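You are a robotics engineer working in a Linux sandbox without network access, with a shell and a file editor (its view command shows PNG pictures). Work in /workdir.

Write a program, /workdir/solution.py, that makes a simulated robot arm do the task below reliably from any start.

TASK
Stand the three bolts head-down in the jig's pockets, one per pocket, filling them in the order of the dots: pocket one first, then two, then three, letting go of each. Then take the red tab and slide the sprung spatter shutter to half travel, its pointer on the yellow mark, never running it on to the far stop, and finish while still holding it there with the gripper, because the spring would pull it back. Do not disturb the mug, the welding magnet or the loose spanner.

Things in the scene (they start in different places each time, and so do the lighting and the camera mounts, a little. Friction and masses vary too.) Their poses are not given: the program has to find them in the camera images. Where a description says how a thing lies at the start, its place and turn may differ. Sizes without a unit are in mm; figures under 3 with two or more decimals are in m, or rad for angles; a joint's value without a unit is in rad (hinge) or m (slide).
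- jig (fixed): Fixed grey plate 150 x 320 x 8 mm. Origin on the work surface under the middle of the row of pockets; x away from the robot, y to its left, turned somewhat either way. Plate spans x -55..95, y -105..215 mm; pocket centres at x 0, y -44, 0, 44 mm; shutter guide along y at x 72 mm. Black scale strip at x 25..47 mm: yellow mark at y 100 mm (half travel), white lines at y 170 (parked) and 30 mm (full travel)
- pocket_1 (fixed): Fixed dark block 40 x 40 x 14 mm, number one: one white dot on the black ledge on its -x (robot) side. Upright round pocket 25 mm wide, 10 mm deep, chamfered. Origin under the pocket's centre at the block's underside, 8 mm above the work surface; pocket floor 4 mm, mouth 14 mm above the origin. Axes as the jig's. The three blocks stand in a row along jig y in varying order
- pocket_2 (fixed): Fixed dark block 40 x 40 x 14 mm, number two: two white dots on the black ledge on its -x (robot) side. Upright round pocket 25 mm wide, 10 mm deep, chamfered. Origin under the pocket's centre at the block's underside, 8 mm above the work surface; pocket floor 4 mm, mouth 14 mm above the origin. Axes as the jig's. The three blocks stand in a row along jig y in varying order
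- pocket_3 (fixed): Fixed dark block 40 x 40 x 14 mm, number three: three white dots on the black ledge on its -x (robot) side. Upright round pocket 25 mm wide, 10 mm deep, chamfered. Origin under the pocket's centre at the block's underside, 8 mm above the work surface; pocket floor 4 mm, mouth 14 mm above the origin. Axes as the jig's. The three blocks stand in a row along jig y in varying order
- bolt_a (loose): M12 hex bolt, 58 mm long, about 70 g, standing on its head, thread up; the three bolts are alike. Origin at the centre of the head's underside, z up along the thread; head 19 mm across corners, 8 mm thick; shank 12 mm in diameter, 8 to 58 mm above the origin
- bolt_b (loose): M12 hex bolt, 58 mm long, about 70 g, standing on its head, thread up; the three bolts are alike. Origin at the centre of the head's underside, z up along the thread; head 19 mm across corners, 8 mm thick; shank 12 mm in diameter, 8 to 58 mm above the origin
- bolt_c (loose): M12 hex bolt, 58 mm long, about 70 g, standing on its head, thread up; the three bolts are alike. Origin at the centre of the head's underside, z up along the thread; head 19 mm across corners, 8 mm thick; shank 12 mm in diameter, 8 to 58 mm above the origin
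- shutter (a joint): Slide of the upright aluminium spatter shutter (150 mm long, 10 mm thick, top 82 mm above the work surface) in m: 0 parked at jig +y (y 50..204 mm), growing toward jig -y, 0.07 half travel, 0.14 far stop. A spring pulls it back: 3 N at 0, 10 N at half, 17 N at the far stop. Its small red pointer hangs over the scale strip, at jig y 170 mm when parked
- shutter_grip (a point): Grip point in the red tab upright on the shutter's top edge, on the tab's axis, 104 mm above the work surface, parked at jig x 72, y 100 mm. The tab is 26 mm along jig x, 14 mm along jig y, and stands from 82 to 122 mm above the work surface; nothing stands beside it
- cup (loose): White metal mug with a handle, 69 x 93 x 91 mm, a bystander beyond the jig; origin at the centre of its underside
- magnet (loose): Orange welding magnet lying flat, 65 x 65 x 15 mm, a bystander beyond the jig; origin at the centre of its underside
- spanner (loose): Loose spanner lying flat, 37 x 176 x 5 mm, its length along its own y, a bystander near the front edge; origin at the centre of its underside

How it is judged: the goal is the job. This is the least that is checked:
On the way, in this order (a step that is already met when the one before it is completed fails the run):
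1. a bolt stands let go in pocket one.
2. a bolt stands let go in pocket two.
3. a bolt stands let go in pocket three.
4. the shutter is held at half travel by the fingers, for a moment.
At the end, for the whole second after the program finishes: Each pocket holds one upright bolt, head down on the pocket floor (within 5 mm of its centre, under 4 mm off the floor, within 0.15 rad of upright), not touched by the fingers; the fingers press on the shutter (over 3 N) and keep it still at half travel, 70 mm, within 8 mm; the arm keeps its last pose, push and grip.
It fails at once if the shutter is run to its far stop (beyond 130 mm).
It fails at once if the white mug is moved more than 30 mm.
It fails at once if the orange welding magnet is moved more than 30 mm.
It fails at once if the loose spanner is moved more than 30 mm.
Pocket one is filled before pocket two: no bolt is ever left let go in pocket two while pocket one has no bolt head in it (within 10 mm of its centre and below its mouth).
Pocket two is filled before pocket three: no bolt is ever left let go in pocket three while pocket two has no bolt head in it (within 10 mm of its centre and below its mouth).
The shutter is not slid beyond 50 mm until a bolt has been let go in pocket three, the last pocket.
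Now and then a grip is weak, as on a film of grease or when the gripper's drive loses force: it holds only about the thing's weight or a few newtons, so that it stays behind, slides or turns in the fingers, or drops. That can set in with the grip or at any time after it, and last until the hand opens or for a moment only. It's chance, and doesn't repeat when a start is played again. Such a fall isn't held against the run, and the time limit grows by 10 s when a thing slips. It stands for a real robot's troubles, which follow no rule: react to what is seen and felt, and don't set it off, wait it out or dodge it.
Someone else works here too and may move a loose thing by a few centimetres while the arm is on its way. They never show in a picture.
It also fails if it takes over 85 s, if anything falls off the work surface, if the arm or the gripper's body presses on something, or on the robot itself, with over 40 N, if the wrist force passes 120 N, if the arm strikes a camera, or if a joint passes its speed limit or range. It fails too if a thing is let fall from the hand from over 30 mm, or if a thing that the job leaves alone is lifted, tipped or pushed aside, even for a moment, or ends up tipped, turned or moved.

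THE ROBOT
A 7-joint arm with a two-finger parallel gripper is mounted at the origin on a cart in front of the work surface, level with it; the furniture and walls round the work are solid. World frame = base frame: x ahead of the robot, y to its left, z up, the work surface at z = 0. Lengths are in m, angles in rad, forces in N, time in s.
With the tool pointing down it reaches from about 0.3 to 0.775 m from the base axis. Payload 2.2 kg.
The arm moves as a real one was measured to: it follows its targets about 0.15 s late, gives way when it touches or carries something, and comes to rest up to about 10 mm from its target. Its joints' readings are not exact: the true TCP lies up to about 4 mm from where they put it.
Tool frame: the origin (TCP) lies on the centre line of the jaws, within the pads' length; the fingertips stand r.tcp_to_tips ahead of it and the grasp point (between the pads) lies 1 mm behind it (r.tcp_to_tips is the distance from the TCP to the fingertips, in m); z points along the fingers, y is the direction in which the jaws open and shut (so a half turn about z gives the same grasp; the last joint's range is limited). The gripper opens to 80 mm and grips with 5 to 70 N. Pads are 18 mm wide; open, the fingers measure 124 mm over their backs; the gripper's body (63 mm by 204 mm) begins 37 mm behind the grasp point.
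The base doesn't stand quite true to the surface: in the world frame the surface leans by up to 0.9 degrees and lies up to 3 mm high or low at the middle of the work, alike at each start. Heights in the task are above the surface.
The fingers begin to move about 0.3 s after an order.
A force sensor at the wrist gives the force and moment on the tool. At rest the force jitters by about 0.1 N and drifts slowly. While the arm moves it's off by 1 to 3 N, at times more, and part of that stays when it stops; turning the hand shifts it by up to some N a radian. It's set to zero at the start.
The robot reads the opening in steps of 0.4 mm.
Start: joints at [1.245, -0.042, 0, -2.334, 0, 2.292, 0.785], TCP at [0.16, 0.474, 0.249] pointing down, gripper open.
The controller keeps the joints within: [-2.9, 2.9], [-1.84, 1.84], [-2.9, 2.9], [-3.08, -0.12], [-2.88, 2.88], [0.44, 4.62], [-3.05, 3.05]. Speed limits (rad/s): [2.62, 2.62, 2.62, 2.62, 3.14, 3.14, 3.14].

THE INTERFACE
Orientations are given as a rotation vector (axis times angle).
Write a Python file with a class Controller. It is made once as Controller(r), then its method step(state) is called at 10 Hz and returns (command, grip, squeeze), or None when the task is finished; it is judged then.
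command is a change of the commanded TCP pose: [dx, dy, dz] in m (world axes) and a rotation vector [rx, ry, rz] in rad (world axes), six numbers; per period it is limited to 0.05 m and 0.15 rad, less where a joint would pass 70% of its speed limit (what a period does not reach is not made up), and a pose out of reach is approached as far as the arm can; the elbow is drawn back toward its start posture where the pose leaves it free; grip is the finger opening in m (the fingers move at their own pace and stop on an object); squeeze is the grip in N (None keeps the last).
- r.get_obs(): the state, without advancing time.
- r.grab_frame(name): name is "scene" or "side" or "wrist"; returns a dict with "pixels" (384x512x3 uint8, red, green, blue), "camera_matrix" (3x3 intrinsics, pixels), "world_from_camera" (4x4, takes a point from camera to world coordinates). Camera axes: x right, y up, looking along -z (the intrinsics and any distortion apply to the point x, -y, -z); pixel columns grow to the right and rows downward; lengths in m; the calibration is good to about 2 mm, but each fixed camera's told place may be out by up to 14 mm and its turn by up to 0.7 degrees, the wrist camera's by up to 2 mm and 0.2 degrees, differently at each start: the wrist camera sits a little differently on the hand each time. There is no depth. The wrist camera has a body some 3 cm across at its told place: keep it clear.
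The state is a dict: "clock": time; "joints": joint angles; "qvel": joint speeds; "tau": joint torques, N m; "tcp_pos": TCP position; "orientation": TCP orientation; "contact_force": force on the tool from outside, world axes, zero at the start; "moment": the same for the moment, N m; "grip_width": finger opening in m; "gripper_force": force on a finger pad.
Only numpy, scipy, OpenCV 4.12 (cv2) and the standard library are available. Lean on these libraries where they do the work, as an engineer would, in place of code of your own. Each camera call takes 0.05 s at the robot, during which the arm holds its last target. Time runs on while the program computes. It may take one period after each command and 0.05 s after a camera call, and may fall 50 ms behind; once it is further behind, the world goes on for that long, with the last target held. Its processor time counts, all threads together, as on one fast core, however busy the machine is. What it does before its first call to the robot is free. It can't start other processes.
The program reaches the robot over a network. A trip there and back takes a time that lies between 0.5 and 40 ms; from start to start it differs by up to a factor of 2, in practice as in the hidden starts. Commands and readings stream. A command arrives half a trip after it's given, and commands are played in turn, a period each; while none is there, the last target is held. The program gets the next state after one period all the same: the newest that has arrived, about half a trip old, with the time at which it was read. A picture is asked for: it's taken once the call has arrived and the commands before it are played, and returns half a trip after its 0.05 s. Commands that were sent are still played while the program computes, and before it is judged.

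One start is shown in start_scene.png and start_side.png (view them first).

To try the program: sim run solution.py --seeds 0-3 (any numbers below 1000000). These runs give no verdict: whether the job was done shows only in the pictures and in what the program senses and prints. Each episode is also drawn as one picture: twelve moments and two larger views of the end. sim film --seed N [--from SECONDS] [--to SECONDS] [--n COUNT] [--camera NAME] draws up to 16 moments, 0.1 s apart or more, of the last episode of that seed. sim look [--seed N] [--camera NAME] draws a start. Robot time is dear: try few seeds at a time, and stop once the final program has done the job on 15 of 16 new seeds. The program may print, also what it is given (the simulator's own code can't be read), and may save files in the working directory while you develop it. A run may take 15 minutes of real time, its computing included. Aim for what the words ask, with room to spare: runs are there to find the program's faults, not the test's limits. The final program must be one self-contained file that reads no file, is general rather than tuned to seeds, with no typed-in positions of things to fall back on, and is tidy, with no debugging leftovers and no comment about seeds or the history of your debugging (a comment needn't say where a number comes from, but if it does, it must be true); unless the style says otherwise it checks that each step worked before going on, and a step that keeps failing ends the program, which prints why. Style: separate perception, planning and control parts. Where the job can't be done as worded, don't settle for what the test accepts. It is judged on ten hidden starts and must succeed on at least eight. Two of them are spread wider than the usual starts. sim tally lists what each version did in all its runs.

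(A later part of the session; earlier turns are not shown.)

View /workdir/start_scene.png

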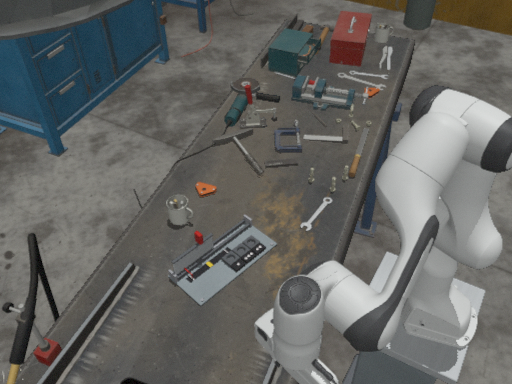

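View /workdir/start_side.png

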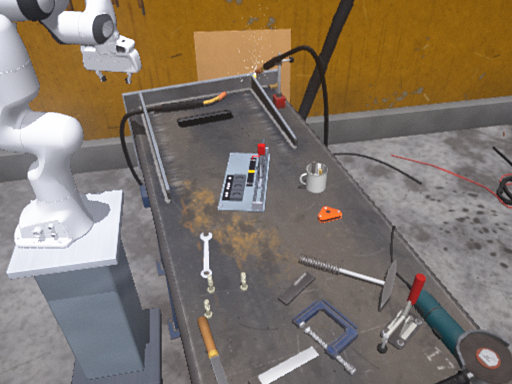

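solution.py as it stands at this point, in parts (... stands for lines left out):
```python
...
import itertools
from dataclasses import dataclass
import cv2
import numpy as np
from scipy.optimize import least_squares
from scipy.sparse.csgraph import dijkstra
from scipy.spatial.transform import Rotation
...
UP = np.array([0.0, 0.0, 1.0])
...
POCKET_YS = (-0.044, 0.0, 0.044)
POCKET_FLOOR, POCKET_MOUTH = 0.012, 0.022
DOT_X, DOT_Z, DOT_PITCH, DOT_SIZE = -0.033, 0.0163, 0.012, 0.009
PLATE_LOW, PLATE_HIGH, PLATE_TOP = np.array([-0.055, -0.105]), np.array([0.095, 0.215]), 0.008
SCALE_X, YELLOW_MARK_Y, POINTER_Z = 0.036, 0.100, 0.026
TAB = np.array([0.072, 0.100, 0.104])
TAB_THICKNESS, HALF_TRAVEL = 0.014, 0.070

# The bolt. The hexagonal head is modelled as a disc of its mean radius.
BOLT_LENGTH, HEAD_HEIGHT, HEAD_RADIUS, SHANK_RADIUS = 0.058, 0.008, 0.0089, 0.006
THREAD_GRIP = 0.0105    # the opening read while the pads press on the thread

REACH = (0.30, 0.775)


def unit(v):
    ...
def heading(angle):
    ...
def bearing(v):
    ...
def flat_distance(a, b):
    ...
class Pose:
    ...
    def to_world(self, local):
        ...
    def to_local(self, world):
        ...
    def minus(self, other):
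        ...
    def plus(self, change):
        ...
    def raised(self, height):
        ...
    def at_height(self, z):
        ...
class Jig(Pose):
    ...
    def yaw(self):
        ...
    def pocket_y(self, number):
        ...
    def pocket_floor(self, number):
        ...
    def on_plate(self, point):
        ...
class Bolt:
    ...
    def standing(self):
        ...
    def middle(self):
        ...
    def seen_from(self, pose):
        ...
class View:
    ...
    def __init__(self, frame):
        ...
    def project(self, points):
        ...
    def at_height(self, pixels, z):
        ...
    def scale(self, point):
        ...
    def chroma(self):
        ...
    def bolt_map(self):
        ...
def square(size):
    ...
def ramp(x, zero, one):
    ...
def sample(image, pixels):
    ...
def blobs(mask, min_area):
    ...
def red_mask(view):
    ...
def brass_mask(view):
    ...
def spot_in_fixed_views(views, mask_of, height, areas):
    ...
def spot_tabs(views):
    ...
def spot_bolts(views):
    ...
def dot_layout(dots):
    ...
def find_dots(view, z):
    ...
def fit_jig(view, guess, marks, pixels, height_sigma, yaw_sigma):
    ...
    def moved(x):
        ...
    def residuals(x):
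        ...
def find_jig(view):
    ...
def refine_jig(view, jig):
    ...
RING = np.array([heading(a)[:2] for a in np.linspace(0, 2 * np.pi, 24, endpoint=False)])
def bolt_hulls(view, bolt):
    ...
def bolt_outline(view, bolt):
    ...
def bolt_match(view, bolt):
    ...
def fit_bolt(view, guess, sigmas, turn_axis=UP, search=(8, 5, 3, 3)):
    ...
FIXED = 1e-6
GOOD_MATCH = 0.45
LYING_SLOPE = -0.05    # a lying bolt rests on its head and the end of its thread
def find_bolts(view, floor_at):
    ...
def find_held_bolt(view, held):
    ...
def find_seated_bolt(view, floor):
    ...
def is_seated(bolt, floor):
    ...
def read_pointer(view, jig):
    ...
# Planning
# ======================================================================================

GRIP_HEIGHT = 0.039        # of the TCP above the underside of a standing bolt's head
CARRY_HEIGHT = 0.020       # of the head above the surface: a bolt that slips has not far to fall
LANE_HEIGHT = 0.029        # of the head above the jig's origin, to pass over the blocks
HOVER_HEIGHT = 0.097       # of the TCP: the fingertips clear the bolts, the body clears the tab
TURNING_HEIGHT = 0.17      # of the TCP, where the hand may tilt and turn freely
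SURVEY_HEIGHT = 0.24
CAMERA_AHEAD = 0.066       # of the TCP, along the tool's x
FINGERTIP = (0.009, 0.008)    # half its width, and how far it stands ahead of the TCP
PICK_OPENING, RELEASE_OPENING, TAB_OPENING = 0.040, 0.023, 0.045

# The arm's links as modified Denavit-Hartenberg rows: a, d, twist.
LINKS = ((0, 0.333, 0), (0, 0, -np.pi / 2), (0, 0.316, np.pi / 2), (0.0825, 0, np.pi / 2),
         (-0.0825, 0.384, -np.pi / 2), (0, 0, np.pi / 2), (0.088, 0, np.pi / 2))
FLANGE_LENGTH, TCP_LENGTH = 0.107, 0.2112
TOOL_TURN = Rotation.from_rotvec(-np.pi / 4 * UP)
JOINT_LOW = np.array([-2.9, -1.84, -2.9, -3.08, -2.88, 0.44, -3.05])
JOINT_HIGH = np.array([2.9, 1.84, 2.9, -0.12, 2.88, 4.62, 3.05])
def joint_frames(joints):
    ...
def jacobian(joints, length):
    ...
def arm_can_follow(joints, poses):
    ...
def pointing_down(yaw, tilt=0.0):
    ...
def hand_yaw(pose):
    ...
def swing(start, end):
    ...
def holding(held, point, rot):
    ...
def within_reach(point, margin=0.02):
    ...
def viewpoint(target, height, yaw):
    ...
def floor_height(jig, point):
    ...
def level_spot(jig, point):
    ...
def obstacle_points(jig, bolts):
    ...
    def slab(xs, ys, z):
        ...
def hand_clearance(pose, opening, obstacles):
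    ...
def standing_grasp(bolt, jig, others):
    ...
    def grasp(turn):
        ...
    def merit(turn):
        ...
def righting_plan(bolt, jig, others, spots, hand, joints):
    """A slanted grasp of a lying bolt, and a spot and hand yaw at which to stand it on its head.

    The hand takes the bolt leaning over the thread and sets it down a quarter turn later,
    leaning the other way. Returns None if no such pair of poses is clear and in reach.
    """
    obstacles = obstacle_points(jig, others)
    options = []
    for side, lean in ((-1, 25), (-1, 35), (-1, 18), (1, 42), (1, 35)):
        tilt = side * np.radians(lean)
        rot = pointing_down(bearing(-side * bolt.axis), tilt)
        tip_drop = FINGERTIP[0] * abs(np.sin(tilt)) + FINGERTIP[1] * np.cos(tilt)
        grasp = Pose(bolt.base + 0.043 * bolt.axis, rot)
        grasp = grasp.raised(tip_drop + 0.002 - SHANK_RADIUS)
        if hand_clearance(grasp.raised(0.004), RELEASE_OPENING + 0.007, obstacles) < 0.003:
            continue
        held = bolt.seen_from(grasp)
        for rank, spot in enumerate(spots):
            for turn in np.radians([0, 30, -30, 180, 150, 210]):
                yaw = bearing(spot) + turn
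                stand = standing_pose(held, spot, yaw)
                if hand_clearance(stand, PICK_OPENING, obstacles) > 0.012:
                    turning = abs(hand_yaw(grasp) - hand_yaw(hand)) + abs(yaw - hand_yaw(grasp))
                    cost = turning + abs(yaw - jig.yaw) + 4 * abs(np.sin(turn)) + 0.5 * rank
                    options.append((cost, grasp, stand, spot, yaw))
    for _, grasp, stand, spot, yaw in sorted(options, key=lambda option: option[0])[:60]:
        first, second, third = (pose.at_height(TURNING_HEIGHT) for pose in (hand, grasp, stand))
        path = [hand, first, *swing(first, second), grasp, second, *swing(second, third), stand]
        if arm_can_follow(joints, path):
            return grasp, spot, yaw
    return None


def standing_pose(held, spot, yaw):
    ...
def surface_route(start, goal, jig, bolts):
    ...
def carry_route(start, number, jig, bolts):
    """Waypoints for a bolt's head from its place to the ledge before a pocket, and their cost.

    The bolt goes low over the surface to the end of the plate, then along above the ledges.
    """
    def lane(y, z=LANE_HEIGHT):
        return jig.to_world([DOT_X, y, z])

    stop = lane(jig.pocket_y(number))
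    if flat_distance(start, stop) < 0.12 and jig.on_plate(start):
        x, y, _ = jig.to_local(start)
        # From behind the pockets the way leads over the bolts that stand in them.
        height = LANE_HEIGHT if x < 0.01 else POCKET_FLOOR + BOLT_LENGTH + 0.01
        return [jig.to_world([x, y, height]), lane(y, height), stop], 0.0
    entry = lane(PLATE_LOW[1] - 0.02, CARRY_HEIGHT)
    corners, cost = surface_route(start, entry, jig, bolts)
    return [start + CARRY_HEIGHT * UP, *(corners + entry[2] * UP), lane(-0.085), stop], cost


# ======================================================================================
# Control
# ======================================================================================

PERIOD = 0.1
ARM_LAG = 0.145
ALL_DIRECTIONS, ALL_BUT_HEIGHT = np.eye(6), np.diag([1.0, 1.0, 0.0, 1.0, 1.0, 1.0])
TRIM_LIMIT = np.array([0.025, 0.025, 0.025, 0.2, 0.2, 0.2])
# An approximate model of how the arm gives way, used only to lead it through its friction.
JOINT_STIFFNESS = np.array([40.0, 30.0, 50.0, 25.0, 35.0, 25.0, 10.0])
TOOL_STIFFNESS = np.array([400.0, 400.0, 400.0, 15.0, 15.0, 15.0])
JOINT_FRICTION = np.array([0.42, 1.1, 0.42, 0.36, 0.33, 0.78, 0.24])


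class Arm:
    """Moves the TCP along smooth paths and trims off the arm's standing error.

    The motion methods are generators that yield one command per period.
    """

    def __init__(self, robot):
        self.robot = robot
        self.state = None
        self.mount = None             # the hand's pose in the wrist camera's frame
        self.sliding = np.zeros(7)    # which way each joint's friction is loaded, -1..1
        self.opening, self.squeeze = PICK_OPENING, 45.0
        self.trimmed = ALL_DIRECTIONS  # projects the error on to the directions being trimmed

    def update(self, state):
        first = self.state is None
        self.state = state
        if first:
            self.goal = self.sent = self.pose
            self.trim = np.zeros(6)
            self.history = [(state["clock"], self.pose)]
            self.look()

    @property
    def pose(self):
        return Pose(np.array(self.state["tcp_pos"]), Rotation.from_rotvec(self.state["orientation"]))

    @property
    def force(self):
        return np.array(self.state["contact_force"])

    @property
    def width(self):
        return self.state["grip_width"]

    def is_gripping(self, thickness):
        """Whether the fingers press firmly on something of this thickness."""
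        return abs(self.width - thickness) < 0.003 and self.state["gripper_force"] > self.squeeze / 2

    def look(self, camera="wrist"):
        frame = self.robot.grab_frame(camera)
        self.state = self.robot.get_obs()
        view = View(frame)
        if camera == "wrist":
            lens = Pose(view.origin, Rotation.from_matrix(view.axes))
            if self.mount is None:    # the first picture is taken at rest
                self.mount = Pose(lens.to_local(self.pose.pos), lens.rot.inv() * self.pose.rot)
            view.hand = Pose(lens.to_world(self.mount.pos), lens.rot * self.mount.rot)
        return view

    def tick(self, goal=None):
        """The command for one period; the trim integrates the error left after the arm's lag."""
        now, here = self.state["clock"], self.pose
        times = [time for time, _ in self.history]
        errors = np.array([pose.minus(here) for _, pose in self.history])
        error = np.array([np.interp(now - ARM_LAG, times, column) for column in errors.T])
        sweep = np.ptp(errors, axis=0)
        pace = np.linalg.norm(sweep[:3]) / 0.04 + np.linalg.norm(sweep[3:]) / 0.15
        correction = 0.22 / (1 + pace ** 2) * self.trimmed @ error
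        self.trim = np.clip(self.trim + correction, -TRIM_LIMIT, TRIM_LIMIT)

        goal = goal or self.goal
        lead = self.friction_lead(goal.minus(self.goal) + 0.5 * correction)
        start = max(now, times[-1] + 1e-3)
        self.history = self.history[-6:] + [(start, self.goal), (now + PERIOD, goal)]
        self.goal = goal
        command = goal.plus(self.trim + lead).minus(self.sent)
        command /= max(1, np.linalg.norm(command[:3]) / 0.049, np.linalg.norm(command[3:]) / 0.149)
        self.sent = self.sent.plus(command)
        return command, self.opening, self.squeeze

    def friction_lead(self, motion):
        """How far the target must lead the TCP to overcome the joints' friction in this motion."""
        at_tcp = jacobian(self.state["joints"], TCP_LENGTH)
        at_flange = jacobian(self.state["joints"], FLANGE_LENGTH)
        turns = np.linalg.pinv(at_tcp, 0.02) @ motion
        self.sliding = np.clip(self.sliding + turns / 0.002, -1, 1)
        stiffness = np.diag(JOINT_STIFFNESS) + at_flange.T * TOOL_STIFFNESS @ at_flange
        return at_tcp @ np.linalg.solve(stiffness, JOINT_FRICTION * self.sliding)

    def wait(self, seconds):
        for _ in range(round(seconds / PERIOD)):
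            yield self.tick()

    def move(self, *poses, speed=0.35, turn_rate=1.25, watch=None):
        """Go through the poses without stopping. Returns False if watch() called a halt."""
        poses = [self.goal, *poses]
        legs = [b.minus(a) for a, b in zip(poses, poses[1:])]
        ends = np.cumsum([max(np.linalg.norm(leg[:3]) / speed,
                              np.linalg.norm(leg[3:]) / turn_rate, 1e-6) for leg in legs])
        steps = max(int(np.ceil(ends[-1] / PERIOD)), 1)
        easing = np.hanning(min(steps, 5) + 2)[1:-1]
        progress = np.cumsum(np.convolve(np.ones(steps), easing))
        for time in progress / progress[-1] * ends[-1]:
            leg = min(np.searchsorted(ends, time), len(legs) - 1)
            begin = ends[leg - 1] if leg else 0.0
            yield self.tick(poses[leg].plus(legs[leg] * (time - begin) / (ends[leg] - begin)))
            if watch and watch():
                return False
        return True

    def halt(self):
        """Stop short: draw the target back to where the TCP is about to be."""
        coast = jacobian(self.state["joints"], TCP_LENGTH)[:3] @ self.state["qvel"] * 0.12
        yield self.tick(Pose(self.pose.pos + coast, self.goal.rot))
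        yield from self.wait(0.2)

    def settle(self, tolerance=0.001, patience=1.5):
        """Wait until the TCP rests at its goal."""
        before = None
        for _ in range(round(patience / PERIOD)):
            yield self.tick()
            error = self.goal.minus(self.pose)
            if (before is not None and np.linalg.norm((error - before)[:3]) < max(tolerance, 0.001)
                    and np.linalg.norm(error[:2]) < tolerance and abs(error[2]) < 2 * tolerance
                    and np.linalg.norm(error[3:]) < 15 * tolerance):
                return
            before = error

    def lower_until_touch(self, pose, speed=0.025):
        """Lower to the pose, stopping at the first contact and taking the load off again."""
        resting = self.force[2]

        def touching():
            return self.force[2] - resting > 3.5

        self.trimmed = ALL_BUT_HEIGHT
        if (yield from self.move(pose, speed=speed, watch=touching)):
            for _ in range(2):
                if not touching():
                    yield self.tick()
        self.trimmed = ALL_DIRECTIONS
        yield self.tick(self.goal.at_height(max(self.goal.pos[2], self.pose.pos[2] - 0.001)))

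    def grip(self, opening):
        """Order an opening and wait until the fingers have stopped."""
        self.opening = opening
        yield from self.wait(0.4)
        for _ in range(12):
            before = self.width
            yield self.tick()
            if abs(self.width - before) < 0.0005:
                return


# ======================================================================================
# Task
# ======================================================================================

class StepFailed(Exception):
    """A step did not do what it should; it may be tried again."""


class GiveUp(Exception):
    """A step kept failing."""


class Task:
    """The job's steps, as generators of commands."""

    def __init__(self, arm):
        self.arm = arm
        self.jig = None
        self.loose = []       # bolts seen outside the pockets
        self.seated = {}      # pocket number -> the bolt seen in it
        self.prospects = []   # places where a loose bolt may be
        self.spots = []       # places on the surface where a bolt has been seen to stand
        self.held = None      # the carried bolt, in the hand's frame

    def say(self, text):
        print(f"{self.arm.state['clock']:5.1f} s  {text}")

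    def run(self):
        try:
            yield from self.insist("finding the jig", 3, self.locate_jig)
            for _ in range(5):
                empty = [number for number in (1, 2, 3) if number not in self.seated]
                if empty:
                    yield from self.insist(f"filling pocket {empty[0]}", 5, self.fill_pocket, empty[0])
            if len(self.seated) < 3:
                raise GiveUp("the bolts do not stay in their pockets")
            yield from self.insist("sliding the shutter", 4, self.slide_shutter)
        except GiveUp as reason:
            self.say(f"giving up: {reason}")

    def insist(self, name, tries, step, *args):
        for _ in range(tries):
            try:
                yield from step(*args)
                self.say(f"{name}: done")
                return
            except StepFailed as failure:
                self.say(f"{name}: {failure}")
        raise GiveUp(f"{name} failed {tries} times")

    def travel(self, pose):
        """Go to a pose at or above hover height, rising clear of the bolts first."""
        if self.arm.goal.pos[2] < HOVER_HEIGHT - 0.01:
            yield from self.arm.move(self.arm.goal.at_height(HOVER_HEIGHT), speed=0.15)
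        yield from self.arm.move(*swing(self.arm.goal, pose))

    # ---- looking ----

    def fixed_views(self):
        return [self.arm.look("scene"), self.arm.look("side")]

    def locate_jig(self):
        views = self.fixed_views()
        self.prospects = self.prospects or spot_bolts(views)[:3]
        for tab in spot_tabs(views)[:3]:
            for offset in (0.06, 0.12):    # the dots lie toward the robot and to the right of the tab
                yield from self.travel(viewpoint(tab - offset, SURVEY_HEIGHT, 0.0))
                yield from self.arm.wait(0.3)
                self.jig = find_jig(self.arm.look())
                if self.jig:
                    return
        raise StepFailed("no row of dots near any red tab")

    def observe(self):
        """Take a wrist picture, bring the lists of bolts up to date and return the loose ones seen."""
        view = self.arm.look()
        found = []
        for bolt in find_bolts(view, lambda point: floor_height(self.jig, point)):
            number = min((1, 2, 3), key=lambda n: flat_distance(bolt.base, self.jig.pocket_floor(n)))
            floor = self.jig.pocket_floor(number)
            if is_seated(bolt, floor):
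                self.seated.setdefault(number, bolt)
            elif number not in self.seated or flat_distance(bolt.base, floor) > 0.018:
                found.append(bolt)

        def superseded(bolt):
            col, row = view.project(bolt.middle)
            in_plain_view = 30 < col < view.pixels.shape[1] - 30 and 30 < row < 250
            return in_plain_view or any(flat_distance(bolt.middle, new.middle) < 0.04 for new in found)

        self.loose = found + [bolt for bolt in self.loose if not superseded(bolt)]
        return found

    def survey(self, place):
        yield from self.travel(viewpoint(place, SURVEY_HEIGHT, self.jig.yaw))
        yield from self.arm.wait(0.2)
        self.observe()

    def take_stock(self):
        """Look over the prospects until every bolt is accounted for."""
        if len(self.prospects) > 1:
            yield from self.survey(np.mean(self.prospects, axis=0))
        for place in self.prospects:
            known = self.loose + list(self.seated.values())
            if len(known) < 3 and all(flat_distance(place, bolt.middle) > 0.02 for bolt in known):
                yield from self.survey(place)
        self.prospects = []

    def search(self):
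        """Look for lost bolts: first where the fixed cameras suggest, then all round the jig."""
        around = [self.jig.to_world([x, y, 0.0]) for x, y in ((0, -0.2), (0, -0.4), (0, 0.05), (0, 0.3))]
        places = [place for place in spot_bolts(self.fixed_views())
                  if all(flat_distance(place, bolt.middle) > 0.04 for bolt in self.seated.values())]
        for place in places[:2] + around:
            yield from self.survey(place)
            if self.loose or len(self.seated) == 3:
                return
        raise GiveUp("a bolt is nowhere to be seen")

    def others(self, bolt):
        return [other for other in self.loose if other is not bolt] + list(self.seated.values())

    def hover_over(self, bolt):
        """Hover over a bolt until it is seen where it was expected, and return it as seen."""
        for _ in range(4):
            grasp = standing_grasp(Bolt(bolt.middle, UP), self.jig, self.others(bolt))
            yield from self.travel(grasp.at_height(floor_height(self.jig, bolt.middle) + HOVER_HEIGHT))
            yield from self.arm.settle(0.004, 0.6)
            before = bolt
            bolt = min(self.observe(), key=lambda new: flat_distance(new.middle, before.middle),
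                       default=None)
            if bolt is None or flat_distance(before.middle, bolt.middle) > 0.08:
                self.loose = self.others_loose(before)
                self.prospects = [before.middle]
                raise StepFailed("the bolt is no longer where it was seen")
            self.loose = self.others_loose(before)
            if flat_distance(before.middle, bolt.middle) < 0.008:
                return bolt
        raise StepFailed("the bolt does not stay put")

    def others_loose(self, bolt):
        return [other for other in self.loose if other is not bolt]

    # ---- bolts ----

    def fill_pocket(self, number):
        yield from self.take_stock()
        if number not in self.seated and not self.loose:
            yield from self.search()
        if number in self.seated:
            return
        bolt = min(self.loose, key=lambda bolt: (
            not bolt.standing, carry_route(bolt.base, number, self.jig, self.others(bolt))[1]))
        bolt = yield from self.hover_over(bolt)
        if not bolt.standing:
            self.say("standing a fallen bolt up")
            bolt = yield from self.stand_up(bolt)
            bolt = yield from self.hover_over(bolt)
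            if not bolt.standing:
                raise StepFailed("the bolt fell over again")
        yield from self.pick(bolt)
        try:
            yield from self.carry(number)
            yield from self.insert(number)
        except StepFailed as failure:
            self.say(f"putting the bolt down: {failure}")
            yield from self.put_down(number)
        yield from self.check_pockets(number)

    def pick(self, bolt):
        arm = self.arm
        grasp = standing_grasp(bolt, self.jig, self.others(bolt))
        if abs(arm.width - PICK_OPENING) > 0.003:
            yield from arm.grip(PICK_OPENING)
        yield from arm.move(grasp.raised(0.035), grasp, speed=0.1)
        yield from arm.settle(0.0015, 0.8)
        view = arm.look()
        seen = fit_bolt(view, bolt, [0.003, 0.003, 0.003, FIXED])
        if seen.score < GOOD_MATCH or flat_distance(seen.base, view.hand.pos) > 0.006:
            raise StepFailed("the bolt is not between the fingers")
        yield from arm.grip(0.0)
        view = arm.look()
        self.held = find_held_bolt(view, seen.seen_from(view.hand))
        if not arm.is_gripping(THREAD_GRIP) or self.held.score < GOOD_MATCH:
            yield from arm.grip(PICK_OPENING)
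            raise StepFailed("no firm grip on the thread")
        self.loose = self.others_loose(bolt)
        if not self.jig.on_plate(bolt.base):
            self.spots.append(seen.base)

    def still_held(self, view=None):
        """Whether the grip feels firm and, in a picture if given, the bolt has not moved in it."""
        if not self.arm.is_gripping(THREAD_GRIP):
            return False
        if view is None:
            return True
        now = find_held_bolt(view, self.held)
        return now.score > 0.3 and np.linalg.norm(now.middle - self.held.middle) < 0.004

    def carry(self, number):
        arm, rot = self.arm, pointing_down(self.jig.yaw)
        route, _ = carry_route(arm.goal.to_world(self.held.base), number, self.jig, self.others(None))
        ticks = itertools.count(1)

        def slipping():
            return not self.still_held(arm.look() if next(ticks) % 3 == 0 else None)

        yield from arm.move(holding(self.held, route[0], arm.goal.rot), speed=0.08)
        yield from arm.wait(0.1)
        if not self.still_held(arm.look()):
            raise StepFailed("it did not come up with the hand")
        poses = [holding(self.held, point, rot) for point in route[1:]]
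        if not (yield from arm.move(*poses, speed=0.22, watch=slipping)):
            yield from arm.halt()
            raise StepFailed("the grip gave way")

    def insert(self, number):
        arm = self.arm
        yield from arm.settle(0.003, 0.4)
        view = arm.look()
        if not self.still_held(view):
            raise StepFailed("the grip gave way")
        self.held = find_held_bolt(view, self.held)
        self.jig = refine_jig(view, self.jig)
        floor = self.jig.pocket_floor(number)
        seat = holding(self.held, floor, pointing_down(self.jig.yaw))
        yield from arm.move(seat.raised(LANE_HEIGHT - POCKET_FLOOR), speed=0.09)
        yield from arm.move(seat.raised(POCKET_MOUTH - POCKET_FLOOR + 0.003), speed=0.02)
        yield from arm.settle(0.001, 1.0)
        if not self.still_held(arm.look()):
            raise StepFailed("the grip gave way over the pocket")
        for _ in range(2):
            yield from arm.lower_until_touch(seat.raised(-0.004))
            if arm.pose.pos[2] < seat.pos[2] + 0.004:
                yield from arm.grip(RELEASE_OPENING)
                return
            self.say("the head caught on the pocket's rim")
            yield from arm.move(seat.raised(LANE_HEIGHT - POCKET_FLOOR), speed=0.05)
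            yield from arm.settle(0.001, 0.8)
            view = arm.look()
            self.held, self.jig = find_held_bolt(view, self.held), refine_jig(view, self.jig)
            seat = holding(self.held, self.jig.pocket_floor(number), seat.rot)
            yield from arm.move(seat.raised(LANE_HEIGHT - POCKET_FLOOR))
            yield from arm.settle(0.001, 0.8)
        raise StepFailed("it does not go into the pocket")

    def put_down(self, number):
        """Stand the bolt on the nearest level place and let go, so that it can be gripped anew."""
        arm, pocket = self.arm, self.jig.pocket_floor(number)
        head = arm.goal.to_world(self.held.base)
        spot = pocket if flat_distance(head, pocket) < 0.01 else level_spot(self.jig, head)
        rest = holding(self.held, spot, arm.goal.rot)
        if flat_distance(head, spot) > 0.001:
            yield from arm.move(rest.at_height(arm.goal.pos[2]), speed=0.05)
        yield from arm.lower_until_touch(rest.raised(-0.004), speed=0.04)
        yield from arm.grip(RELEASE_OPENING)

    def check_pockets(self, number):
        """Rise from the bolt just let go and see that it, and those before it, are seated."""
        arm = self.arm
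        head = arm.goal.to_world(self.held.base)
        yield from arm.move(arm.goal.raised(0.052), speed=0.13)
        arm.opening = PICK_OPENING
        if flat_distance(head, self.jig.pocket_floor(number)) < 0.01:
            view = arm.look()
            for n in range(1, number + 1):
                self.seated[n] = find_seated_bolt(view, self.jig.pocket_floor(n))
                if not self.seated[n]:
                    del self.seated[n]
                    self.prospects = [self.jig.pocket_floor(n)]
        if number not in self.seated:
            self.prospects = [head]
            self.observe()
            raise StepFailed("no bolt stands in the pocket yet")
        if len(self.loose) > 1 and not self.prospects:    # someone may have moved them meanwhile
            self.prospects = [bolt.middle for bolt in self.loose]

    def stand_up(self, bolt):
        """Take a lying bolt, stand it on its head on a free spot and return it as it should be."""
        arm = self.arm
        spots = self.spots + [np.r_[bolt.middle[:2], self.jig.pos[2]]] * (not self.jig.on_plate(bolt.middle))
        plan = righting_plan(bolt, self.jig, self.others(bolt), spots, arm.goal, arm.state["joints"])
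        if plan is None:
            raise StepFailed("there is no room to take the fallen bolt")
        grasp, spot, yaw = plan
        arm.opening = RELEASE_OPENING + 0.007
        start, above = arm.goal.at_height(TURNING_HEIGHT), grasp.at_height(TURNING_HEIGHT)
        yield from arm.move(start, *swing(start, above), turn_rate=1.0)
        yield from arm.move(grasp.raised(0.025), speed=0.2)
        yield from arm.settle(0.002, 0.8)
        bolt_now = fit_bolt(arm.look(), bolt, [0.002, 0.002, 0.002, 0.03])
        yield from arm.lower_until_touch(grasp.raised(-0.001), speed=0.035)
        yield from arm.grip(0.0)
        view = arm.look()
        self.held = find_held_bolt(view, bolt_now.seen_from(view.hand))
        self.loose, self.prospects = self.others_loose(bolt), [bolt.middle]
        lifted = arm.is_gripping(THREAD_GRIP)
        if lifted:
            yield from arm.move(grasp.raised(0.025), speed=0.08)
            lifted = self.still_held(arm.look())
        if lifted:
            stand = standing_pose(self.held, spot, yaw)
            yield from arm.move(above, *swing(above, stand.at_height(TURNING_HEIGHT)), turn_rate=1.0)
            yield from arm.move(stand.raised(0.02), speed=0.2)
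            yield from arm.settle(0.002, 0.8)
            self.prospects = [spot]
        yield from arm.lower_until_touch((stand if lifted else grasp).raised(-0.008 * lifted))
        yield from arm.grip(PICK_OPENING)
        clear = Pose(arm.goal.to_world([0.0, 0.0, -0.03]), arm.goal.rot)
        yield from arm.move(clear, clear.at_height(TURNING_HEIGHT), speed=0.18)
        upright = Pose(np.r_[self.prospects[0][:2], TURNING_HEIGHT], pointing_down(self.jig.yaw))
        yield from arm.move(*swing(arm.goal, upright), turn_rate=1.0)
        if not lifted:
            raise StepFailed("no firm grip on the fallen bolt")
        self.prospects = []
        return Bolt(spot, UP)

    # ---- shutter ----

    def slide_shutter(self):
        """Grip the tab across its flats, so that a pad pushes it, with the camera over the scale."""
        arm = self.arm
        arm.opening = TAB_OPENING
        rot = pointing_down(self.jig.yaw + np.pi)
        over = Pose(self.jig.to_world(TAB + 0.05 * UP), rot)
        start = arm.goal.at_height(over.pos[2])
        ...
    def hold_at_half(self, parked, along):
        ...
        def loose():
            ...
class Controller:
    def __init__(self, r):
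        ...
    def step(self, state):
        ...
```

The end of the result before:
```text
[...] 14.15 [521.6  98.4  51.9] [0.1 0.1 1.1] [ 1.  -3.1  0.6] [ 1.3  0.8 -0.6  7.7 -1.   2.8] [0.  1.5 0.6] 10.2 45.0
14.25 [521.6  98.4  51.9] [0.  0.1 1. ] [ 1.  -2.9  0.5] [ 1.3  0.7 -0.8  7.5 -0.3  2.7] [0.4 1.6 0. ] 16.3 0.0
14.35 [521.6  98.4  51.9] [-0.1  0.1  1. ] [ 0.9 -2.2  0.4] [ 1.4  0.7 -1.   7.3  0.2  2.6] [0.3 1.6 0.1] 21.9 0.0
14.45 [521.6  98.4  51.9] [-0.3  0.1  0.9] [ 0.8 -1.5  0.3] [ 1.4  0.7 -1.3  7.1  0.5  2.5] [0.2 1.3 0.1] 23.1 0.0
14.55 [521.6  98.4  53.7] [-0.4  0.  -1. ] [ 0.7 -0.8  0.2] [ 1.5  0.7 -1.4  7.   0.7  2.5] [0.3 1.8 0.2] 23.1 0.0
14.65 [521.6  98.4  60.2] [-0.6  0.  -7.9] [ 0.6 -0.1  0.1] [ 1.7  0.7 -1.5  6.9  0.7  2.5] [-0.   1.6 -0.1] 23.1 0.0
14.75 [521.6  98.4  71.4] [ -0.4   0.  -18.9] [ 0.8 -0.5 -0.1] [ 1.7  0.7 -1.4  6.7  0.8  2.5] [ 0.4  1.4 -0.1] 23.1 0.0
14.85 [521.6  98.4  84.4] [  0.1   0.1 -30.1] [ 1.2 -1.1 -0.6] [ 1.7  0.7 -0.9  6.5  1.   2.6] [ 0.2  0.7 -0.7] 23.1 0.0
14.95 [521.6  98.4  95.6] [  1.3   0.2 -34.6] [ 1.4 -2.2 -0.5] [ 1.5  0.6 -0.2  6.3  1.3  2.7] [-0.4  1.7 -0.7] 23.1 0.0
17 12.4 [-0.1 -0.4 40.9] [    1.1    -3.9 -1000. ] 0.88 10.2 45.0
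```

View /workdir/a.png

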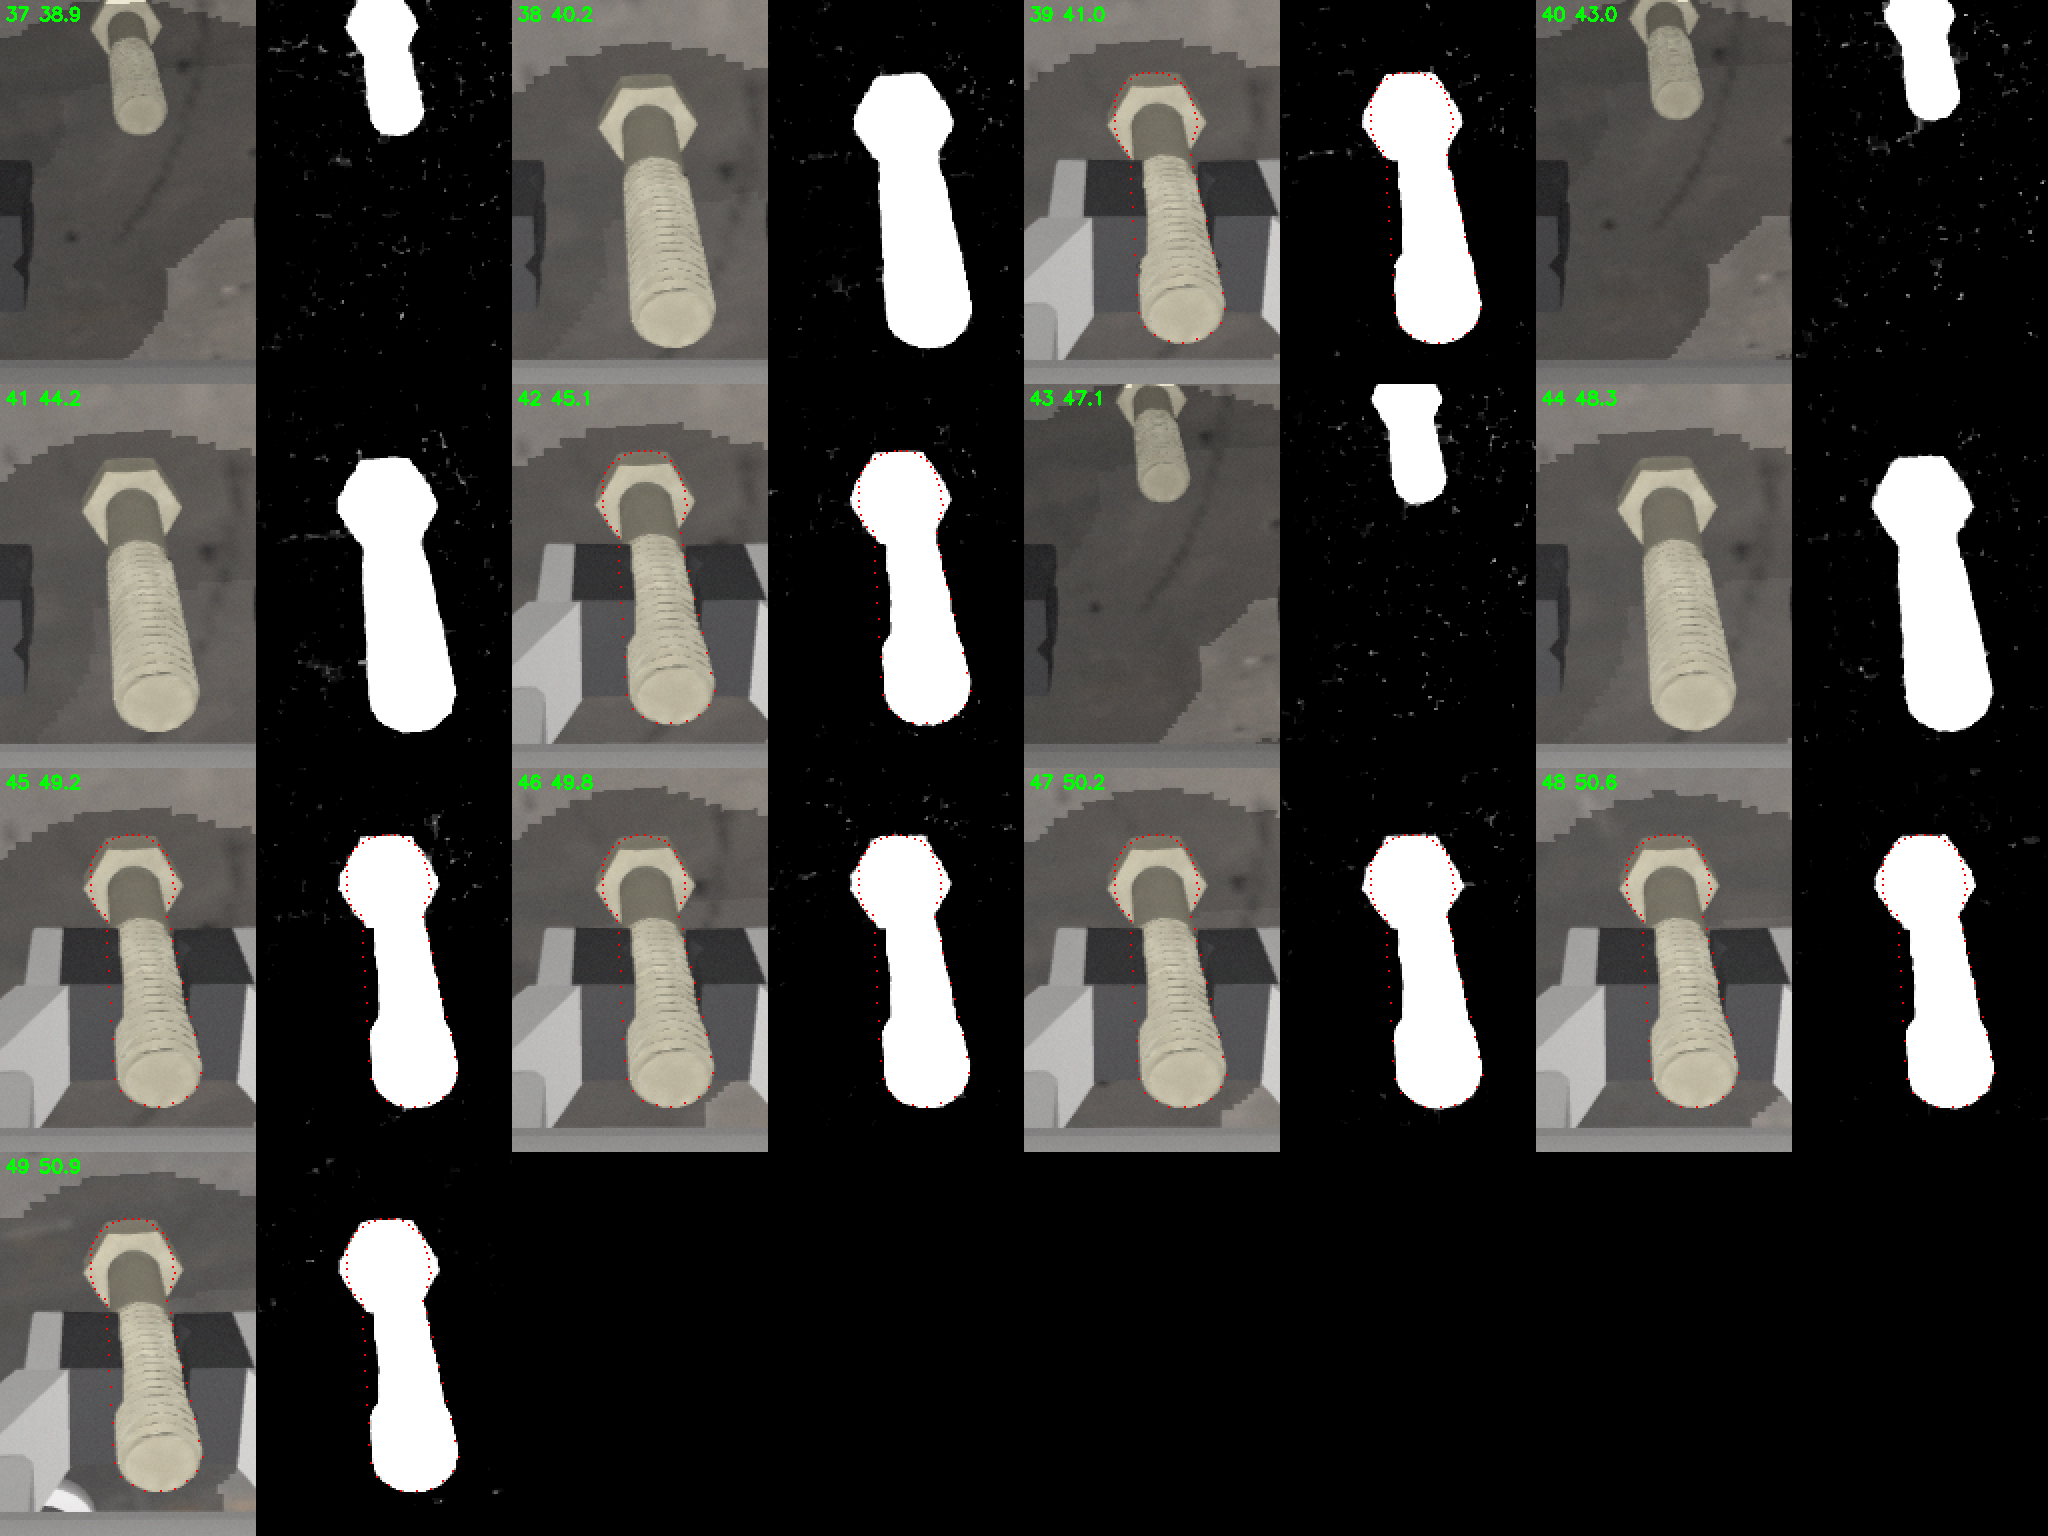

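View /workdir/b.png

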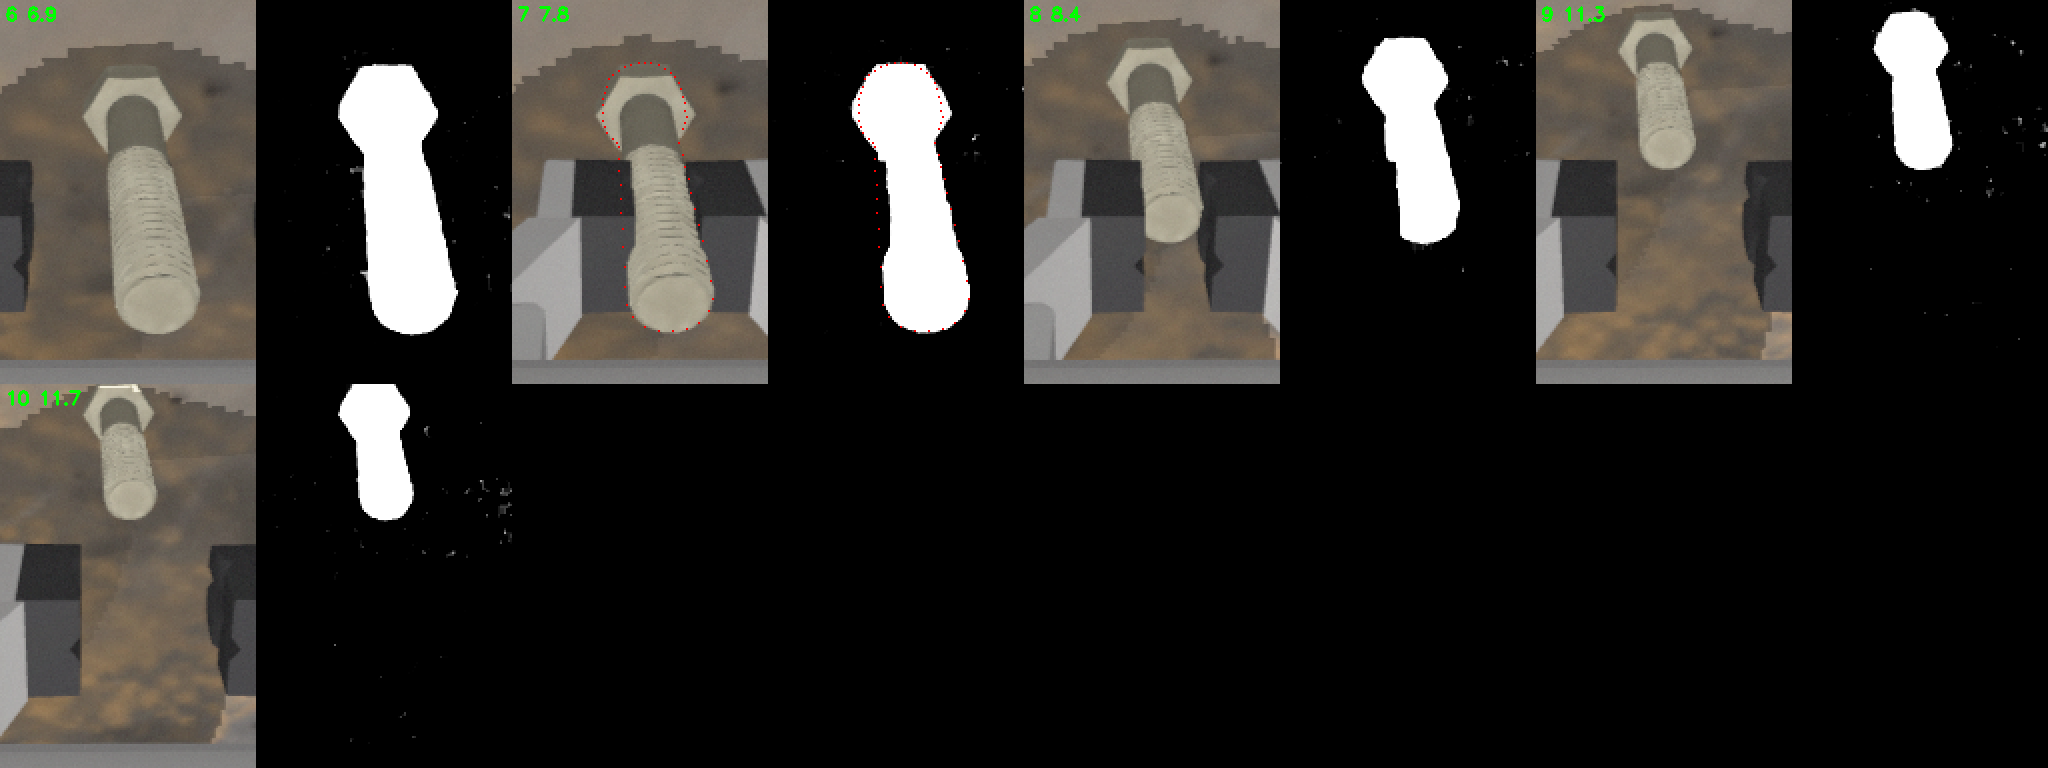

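```bash
cd /workdir; python3 - <<'E'
s=open('solution.py').read()
def rep(a,b):
    global s
    assert s.count(a)==1,(s.count(a),a)
    s=s.replace(a,b)
rep("0.058, 0.008, 0.0089, 0.006","0.058, 0.008, 0.0097, 0.006")
rep('''        yield from arm.grip(0.0)
        view = arm.look()
        self.held = find_held_bolt(view, seen.seen_from(view.hand))
        if not arm.is_gripping(THREAD_GRIP) or self.held.score < GOOD_MATCH:
            yield from arm.grip(PICK_OPENING)
            raise StepFailed("no firm grip on the thread")
''','''        yield from self.close_on(seen)
''')
rep('''    def still_held(''','''    def close_on(self, bolt):
        """Close the fingers on a bolt between them, and grip anew if the grip is weak."""
        arm, opening = self.arm, self.arm.opening
        for _ in range(3):
            yield from arm.grip(0.0)
            view = arm.look()
            self.held = find_held_bolt(view, bolt.seen_from(view.hand))
            if arm.is_gripping(THREAD_GRIP) and self.held.score > 0.3:
                return
            self.say(f"poor grip: {arm.state['gripper_force']:.0f} N at {1000 * arm.width:.0f} mm")
            yield from arm.grip(opening)
        raise StepFailed("no firm grip on the thread")

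    def still_held(''')
i=s.index("    def stand_up");j=s.index("    # ---- shutter")
s=s[:i]+'''    def stand_up(self, bolt):
        """Take a lying bolt and stand it on its head on a free spot; returns it as it should be."""
        arm, spots = self.arm, list(self.spots)
        if not self.jig.on_plate(bolt.middle):
            spots.append(np.r_[bolt.middle[:2], self.jig.pos[2]])
        plan = righting_plan(bolt, self.jig, self.others(bolt), spots, arm.goal, arm.state["joints"])
        if plan is None:
            raise GiveUp("there is no room to take the fallen bolt")
        grasp, spot, yaw = plan
        self.loose, self.prospects = self.others_loose(bolt), [bolt.middle]
        arm.opening = LYING_OPENING
        yield from self.swing_down_to(grasp.raised(0.022))
        seen = fit_bolt(arm.look(), bolt, [0.002, 0.002, 0.002, 0.03])
        yield from arm.lower_until_touch(grasp, speed=0.035)
        try:
            yield from self.close_on(seen)
            yield from arm.move(grasp.raised(0.02), speed=0.08)
            if not self.still_held(arm.look()):
                yield from arm.lower_until_touch(grasp)
                yield from arm.grip(LYING_OPENING)
                raise StepFailed("the fallen bolt did not come up with the hand")
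        except StepFailed:
            yield from self.straighten(bolt.middle)
            raise
        stand = standing_pose(self.held, spot, yaw)
        yield from self.swing_down_to(stand.raised(0.018))
        yield from arm.lower_until_touch(stand.raised(-0.008))
        yield from arm.grip(PICK_OPENING)
        yield from arm.move(Pose(arm.goal.to_world([0.0, 0.0, -0.025]), stand.rot), speed=0.1)
        yield from self.straighten(spot)
        self.prospects = []
        return Bolt(spot, UP)

    def swing_down_to(self, pose):
        start, above = self.arm.goal.at_height(TURNING_HEIGHT), pose.at_height(TURNING_HEIGHT)
        yield from self.arm.move(start, *swing(start, above), pose, speed=0.22)
        yield from self.arm.settle(0.002, 0.8)

    def straighten(self, place):
        start = self.arm.goal.at_height(TURNING_HEIGHT)
        upright = Pose(np.r_[place[:2], TURNING_HEIGHT], pointing_down(self.jig.yaw))
        yield from self.arm.move(start, *swing(start, upright), speed=0.22)

'''+s[j:]
rep("PICK_OPENING, RELEASE_OPENING, TAB_OPENING = 0.040, 0.023, 0.045","PICK_OPENING, LYING_OPENING, RELEASE_OPENING, TAB_OPENING = 0.040, 0.030, 0.023, 0.045")
rep("RELEASE_OPENING + 0.007","LYING_OPENING")
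rep("TURNING_HEIGHT = 0.17 ","TURNING_HEIGHT = 0.15 ")
open('solution.py','w').write(s)
E
cat > inj.txt <<'E'


_Base2 = Controller
class Controller(_Base2):
    """fault injection: PLAN = [(where, opening)]"""
    def __init__(self, r):
        self.arm = Arm(r); self.task = Task(self.arm); self.commands = self.task.run(); self.plan = list(PLAN); self.on = None; self.t0 = None
    def step(self, state):
        c = super().step(state)
        if c is None: return c
        a, j = self.arm, self.task.jig
        if a.opening > 0: self.on = None; self.t0 = None
        elif self.t0 is None: self.t0 = a.pose.pos
        if self.plan and j and a.opening == 0 and not self.on:
            x, y, z = j.to_local(a.pose.pos); w = self.plan[0][0]; d = flat_distance(a.pose.pos, self.t0)
            if ((w == "table" and d > 0.04 and z < .08) or (w == "plate" and d > .03 and y > -0.10 and x < 0) or (w == "ledge" and d > .03 and y > -0.06 and x < 0)
                or (w == "block" and -0.027 < x < 0 and y > -0.06 and abs(a.state["qvel"][0]) < .1 and a.goal.pos[0] - a.pose.pos[0] > .008) or (w == "tab" and z > .09 and y < 0.07 and x > .05)):
                self.on = self.plan.pop(0); print("INJECT", round(state["clock"], 1), self.on)
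        if self.on: return (c[0], 0.0, 5.0) if self.on[0] == "tab" else (c[0], self.on[1], c[2])
        return c
E
mk(){ (cat solution.py hook.txt; echo "PLAN=$2"; cat inj.txt) > $1; }
mk ia.py '[("table",.0115),("ledge",.0115),("block",.0115),("tab",0)]'; mk ib.py '[("table",.05)]'
sim run ia.py --seeds 8-9 > ia.log & sim run ib.py --seeds 10-11 > ib.log; wait; cat ia.log ib.log
```

```text
seed 8: ran (70.14 s, 0.12 s of it while the program computed)
  peaks (forces smoothed over 0.04 s; joint_speed as a share of its limit): {'wrist_N': 10.86, 'joint_speed': 0.43}; upsets: ['bolt_a was moved 16 mm at 4.8 s']
  printed:
      2.2 s  finding the jig: done
    INJECT 8.8 ('table', 0.0115)
      9.5 s  putting the bolt down: the grip gave way
     12.3 s  filling pocket 1: no bolt stands in the pocket yet
    INJECT 17.5 ('ledge', 0.0115)
     18.2 s  putting the bolt down: the grip gave way
     20.9 s  filling pocket 1: no bolt stands in the pocket yet
    INJECT 25.9 ('block', 0.0115)
     26.8 s  putting the bolt down: the grip gave way over the pocket
     29.5 s  filling pocket 1: done
     42.1 s  filling pocket 2: done
     54.3 s  filling pocket 3: done
    INJECT 60.3 ('tab', 0)
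     62.7 s  sliding the shutter: no firm grip on the tab
     68.8 s  shutter held at 71.1 mm
     68.8 s  sliding the shutter: done
    d/r_1799222574290457194.pkl
seed 9: ran (71.74 s)
  peaks (forces smoothed over 0.04 s; joint_speed as a share of its limit): {'wrist_N': 10.82, 'joint_speed': 0.4}; upsets: ['bolt_a was moved 22 mm at 43.9 s']
  printed:
      2.2 s  finding the jig: done
    INJECT 8.5 ('table', 0.0115)
      9.2 s  putting the bolt down: the grip gave way
     11.9 s  filling pocket 1: no bolt stands in the pocket yet
    INJECT 17.0 ('ledge', 0.0115)
     17.7 s  putting the bolt down: the grip gave way
     20.1 s  filling pocket 1: no bolt stands in the pocket yet
    INJECT 25.4 ('block', 0.0115)
     26.8 s  putting the bolt down: the grip gave way over the pocket
     29.5 s  filling pocket 1: done
     42.7 s  filling pocket 2: done
     55.4 s  filling pocket 3: done
    INJECT 62.0 ('tab', 0)
     64.4 s  sliding the shutter: no firm grip on the tab
     70.4 s  shutter held at 70.0 mm
     70.4 s  sliding the shutter: done
    d/r_1799222576869721569.pkl
seed 8 drawn, picture: /workdir/pics/film_19_8.png
seed 9 drawn, picture: /workdir/pics/film_19_9.png
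2 run
seed 10: ran (40.69 s, 0.08 s of it while the program computed)
  peaks (forces smoothed over 0.04 s; joint_speed as a share of its limit): {'wrist_N': 2.99, 'joint_speed': 0.3}
  printed:
      2.6 s  finding the jig: done
    INJECT 9.0 ('table', 0.05)
      9.7 s  putting the bolt down: the grip gave way
     12.7 s  filling pocket 1: no bolt stands in the pocket yet
     25.1 s  filling pocket 1: done
     38.3 s  filling pocket 2: done
     39.3 s  standing a fallen bolt up
     39.3 s  giving up: there is no room to take the fallen bolt
    d/r_1799222536300446162.pkl
seed 11: ran (46.88 s, 0.06 s of it while the program computed)
  peaks (forces smoothed over 0.04 s; joint_speed as a share of its limit): {'wrist_N': 3.57, 'joint_speed': 0.27}
  printed:
      2.6 s  finding the jig: done
      8.3 s  putting the bolt down: it did not come up with the hand
     11.0 s  filling pocket 1: no bolt stands in the pocket yet
    INJECT 15.9 ('table', 0.05)
     16.6 s  putting the bolt down: the grip gave way
     19.6 s  filling pocket 1: no bolt stands in the pocket yet
     31.4 s  filling pocket 1: done
     44.5 s  filling pocket 2: done
     45.5 s  standing a fallen bolt up
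     45.5 s  giving up: there is no room to take the fallen bolt
    d/r_1799222557559308487.pkl
seed 10 drawn, picture: /workdir/pics/film_20_10.png
seed 11 drawn, picture: /workdir/pics/film_20_11.png
2 run
```

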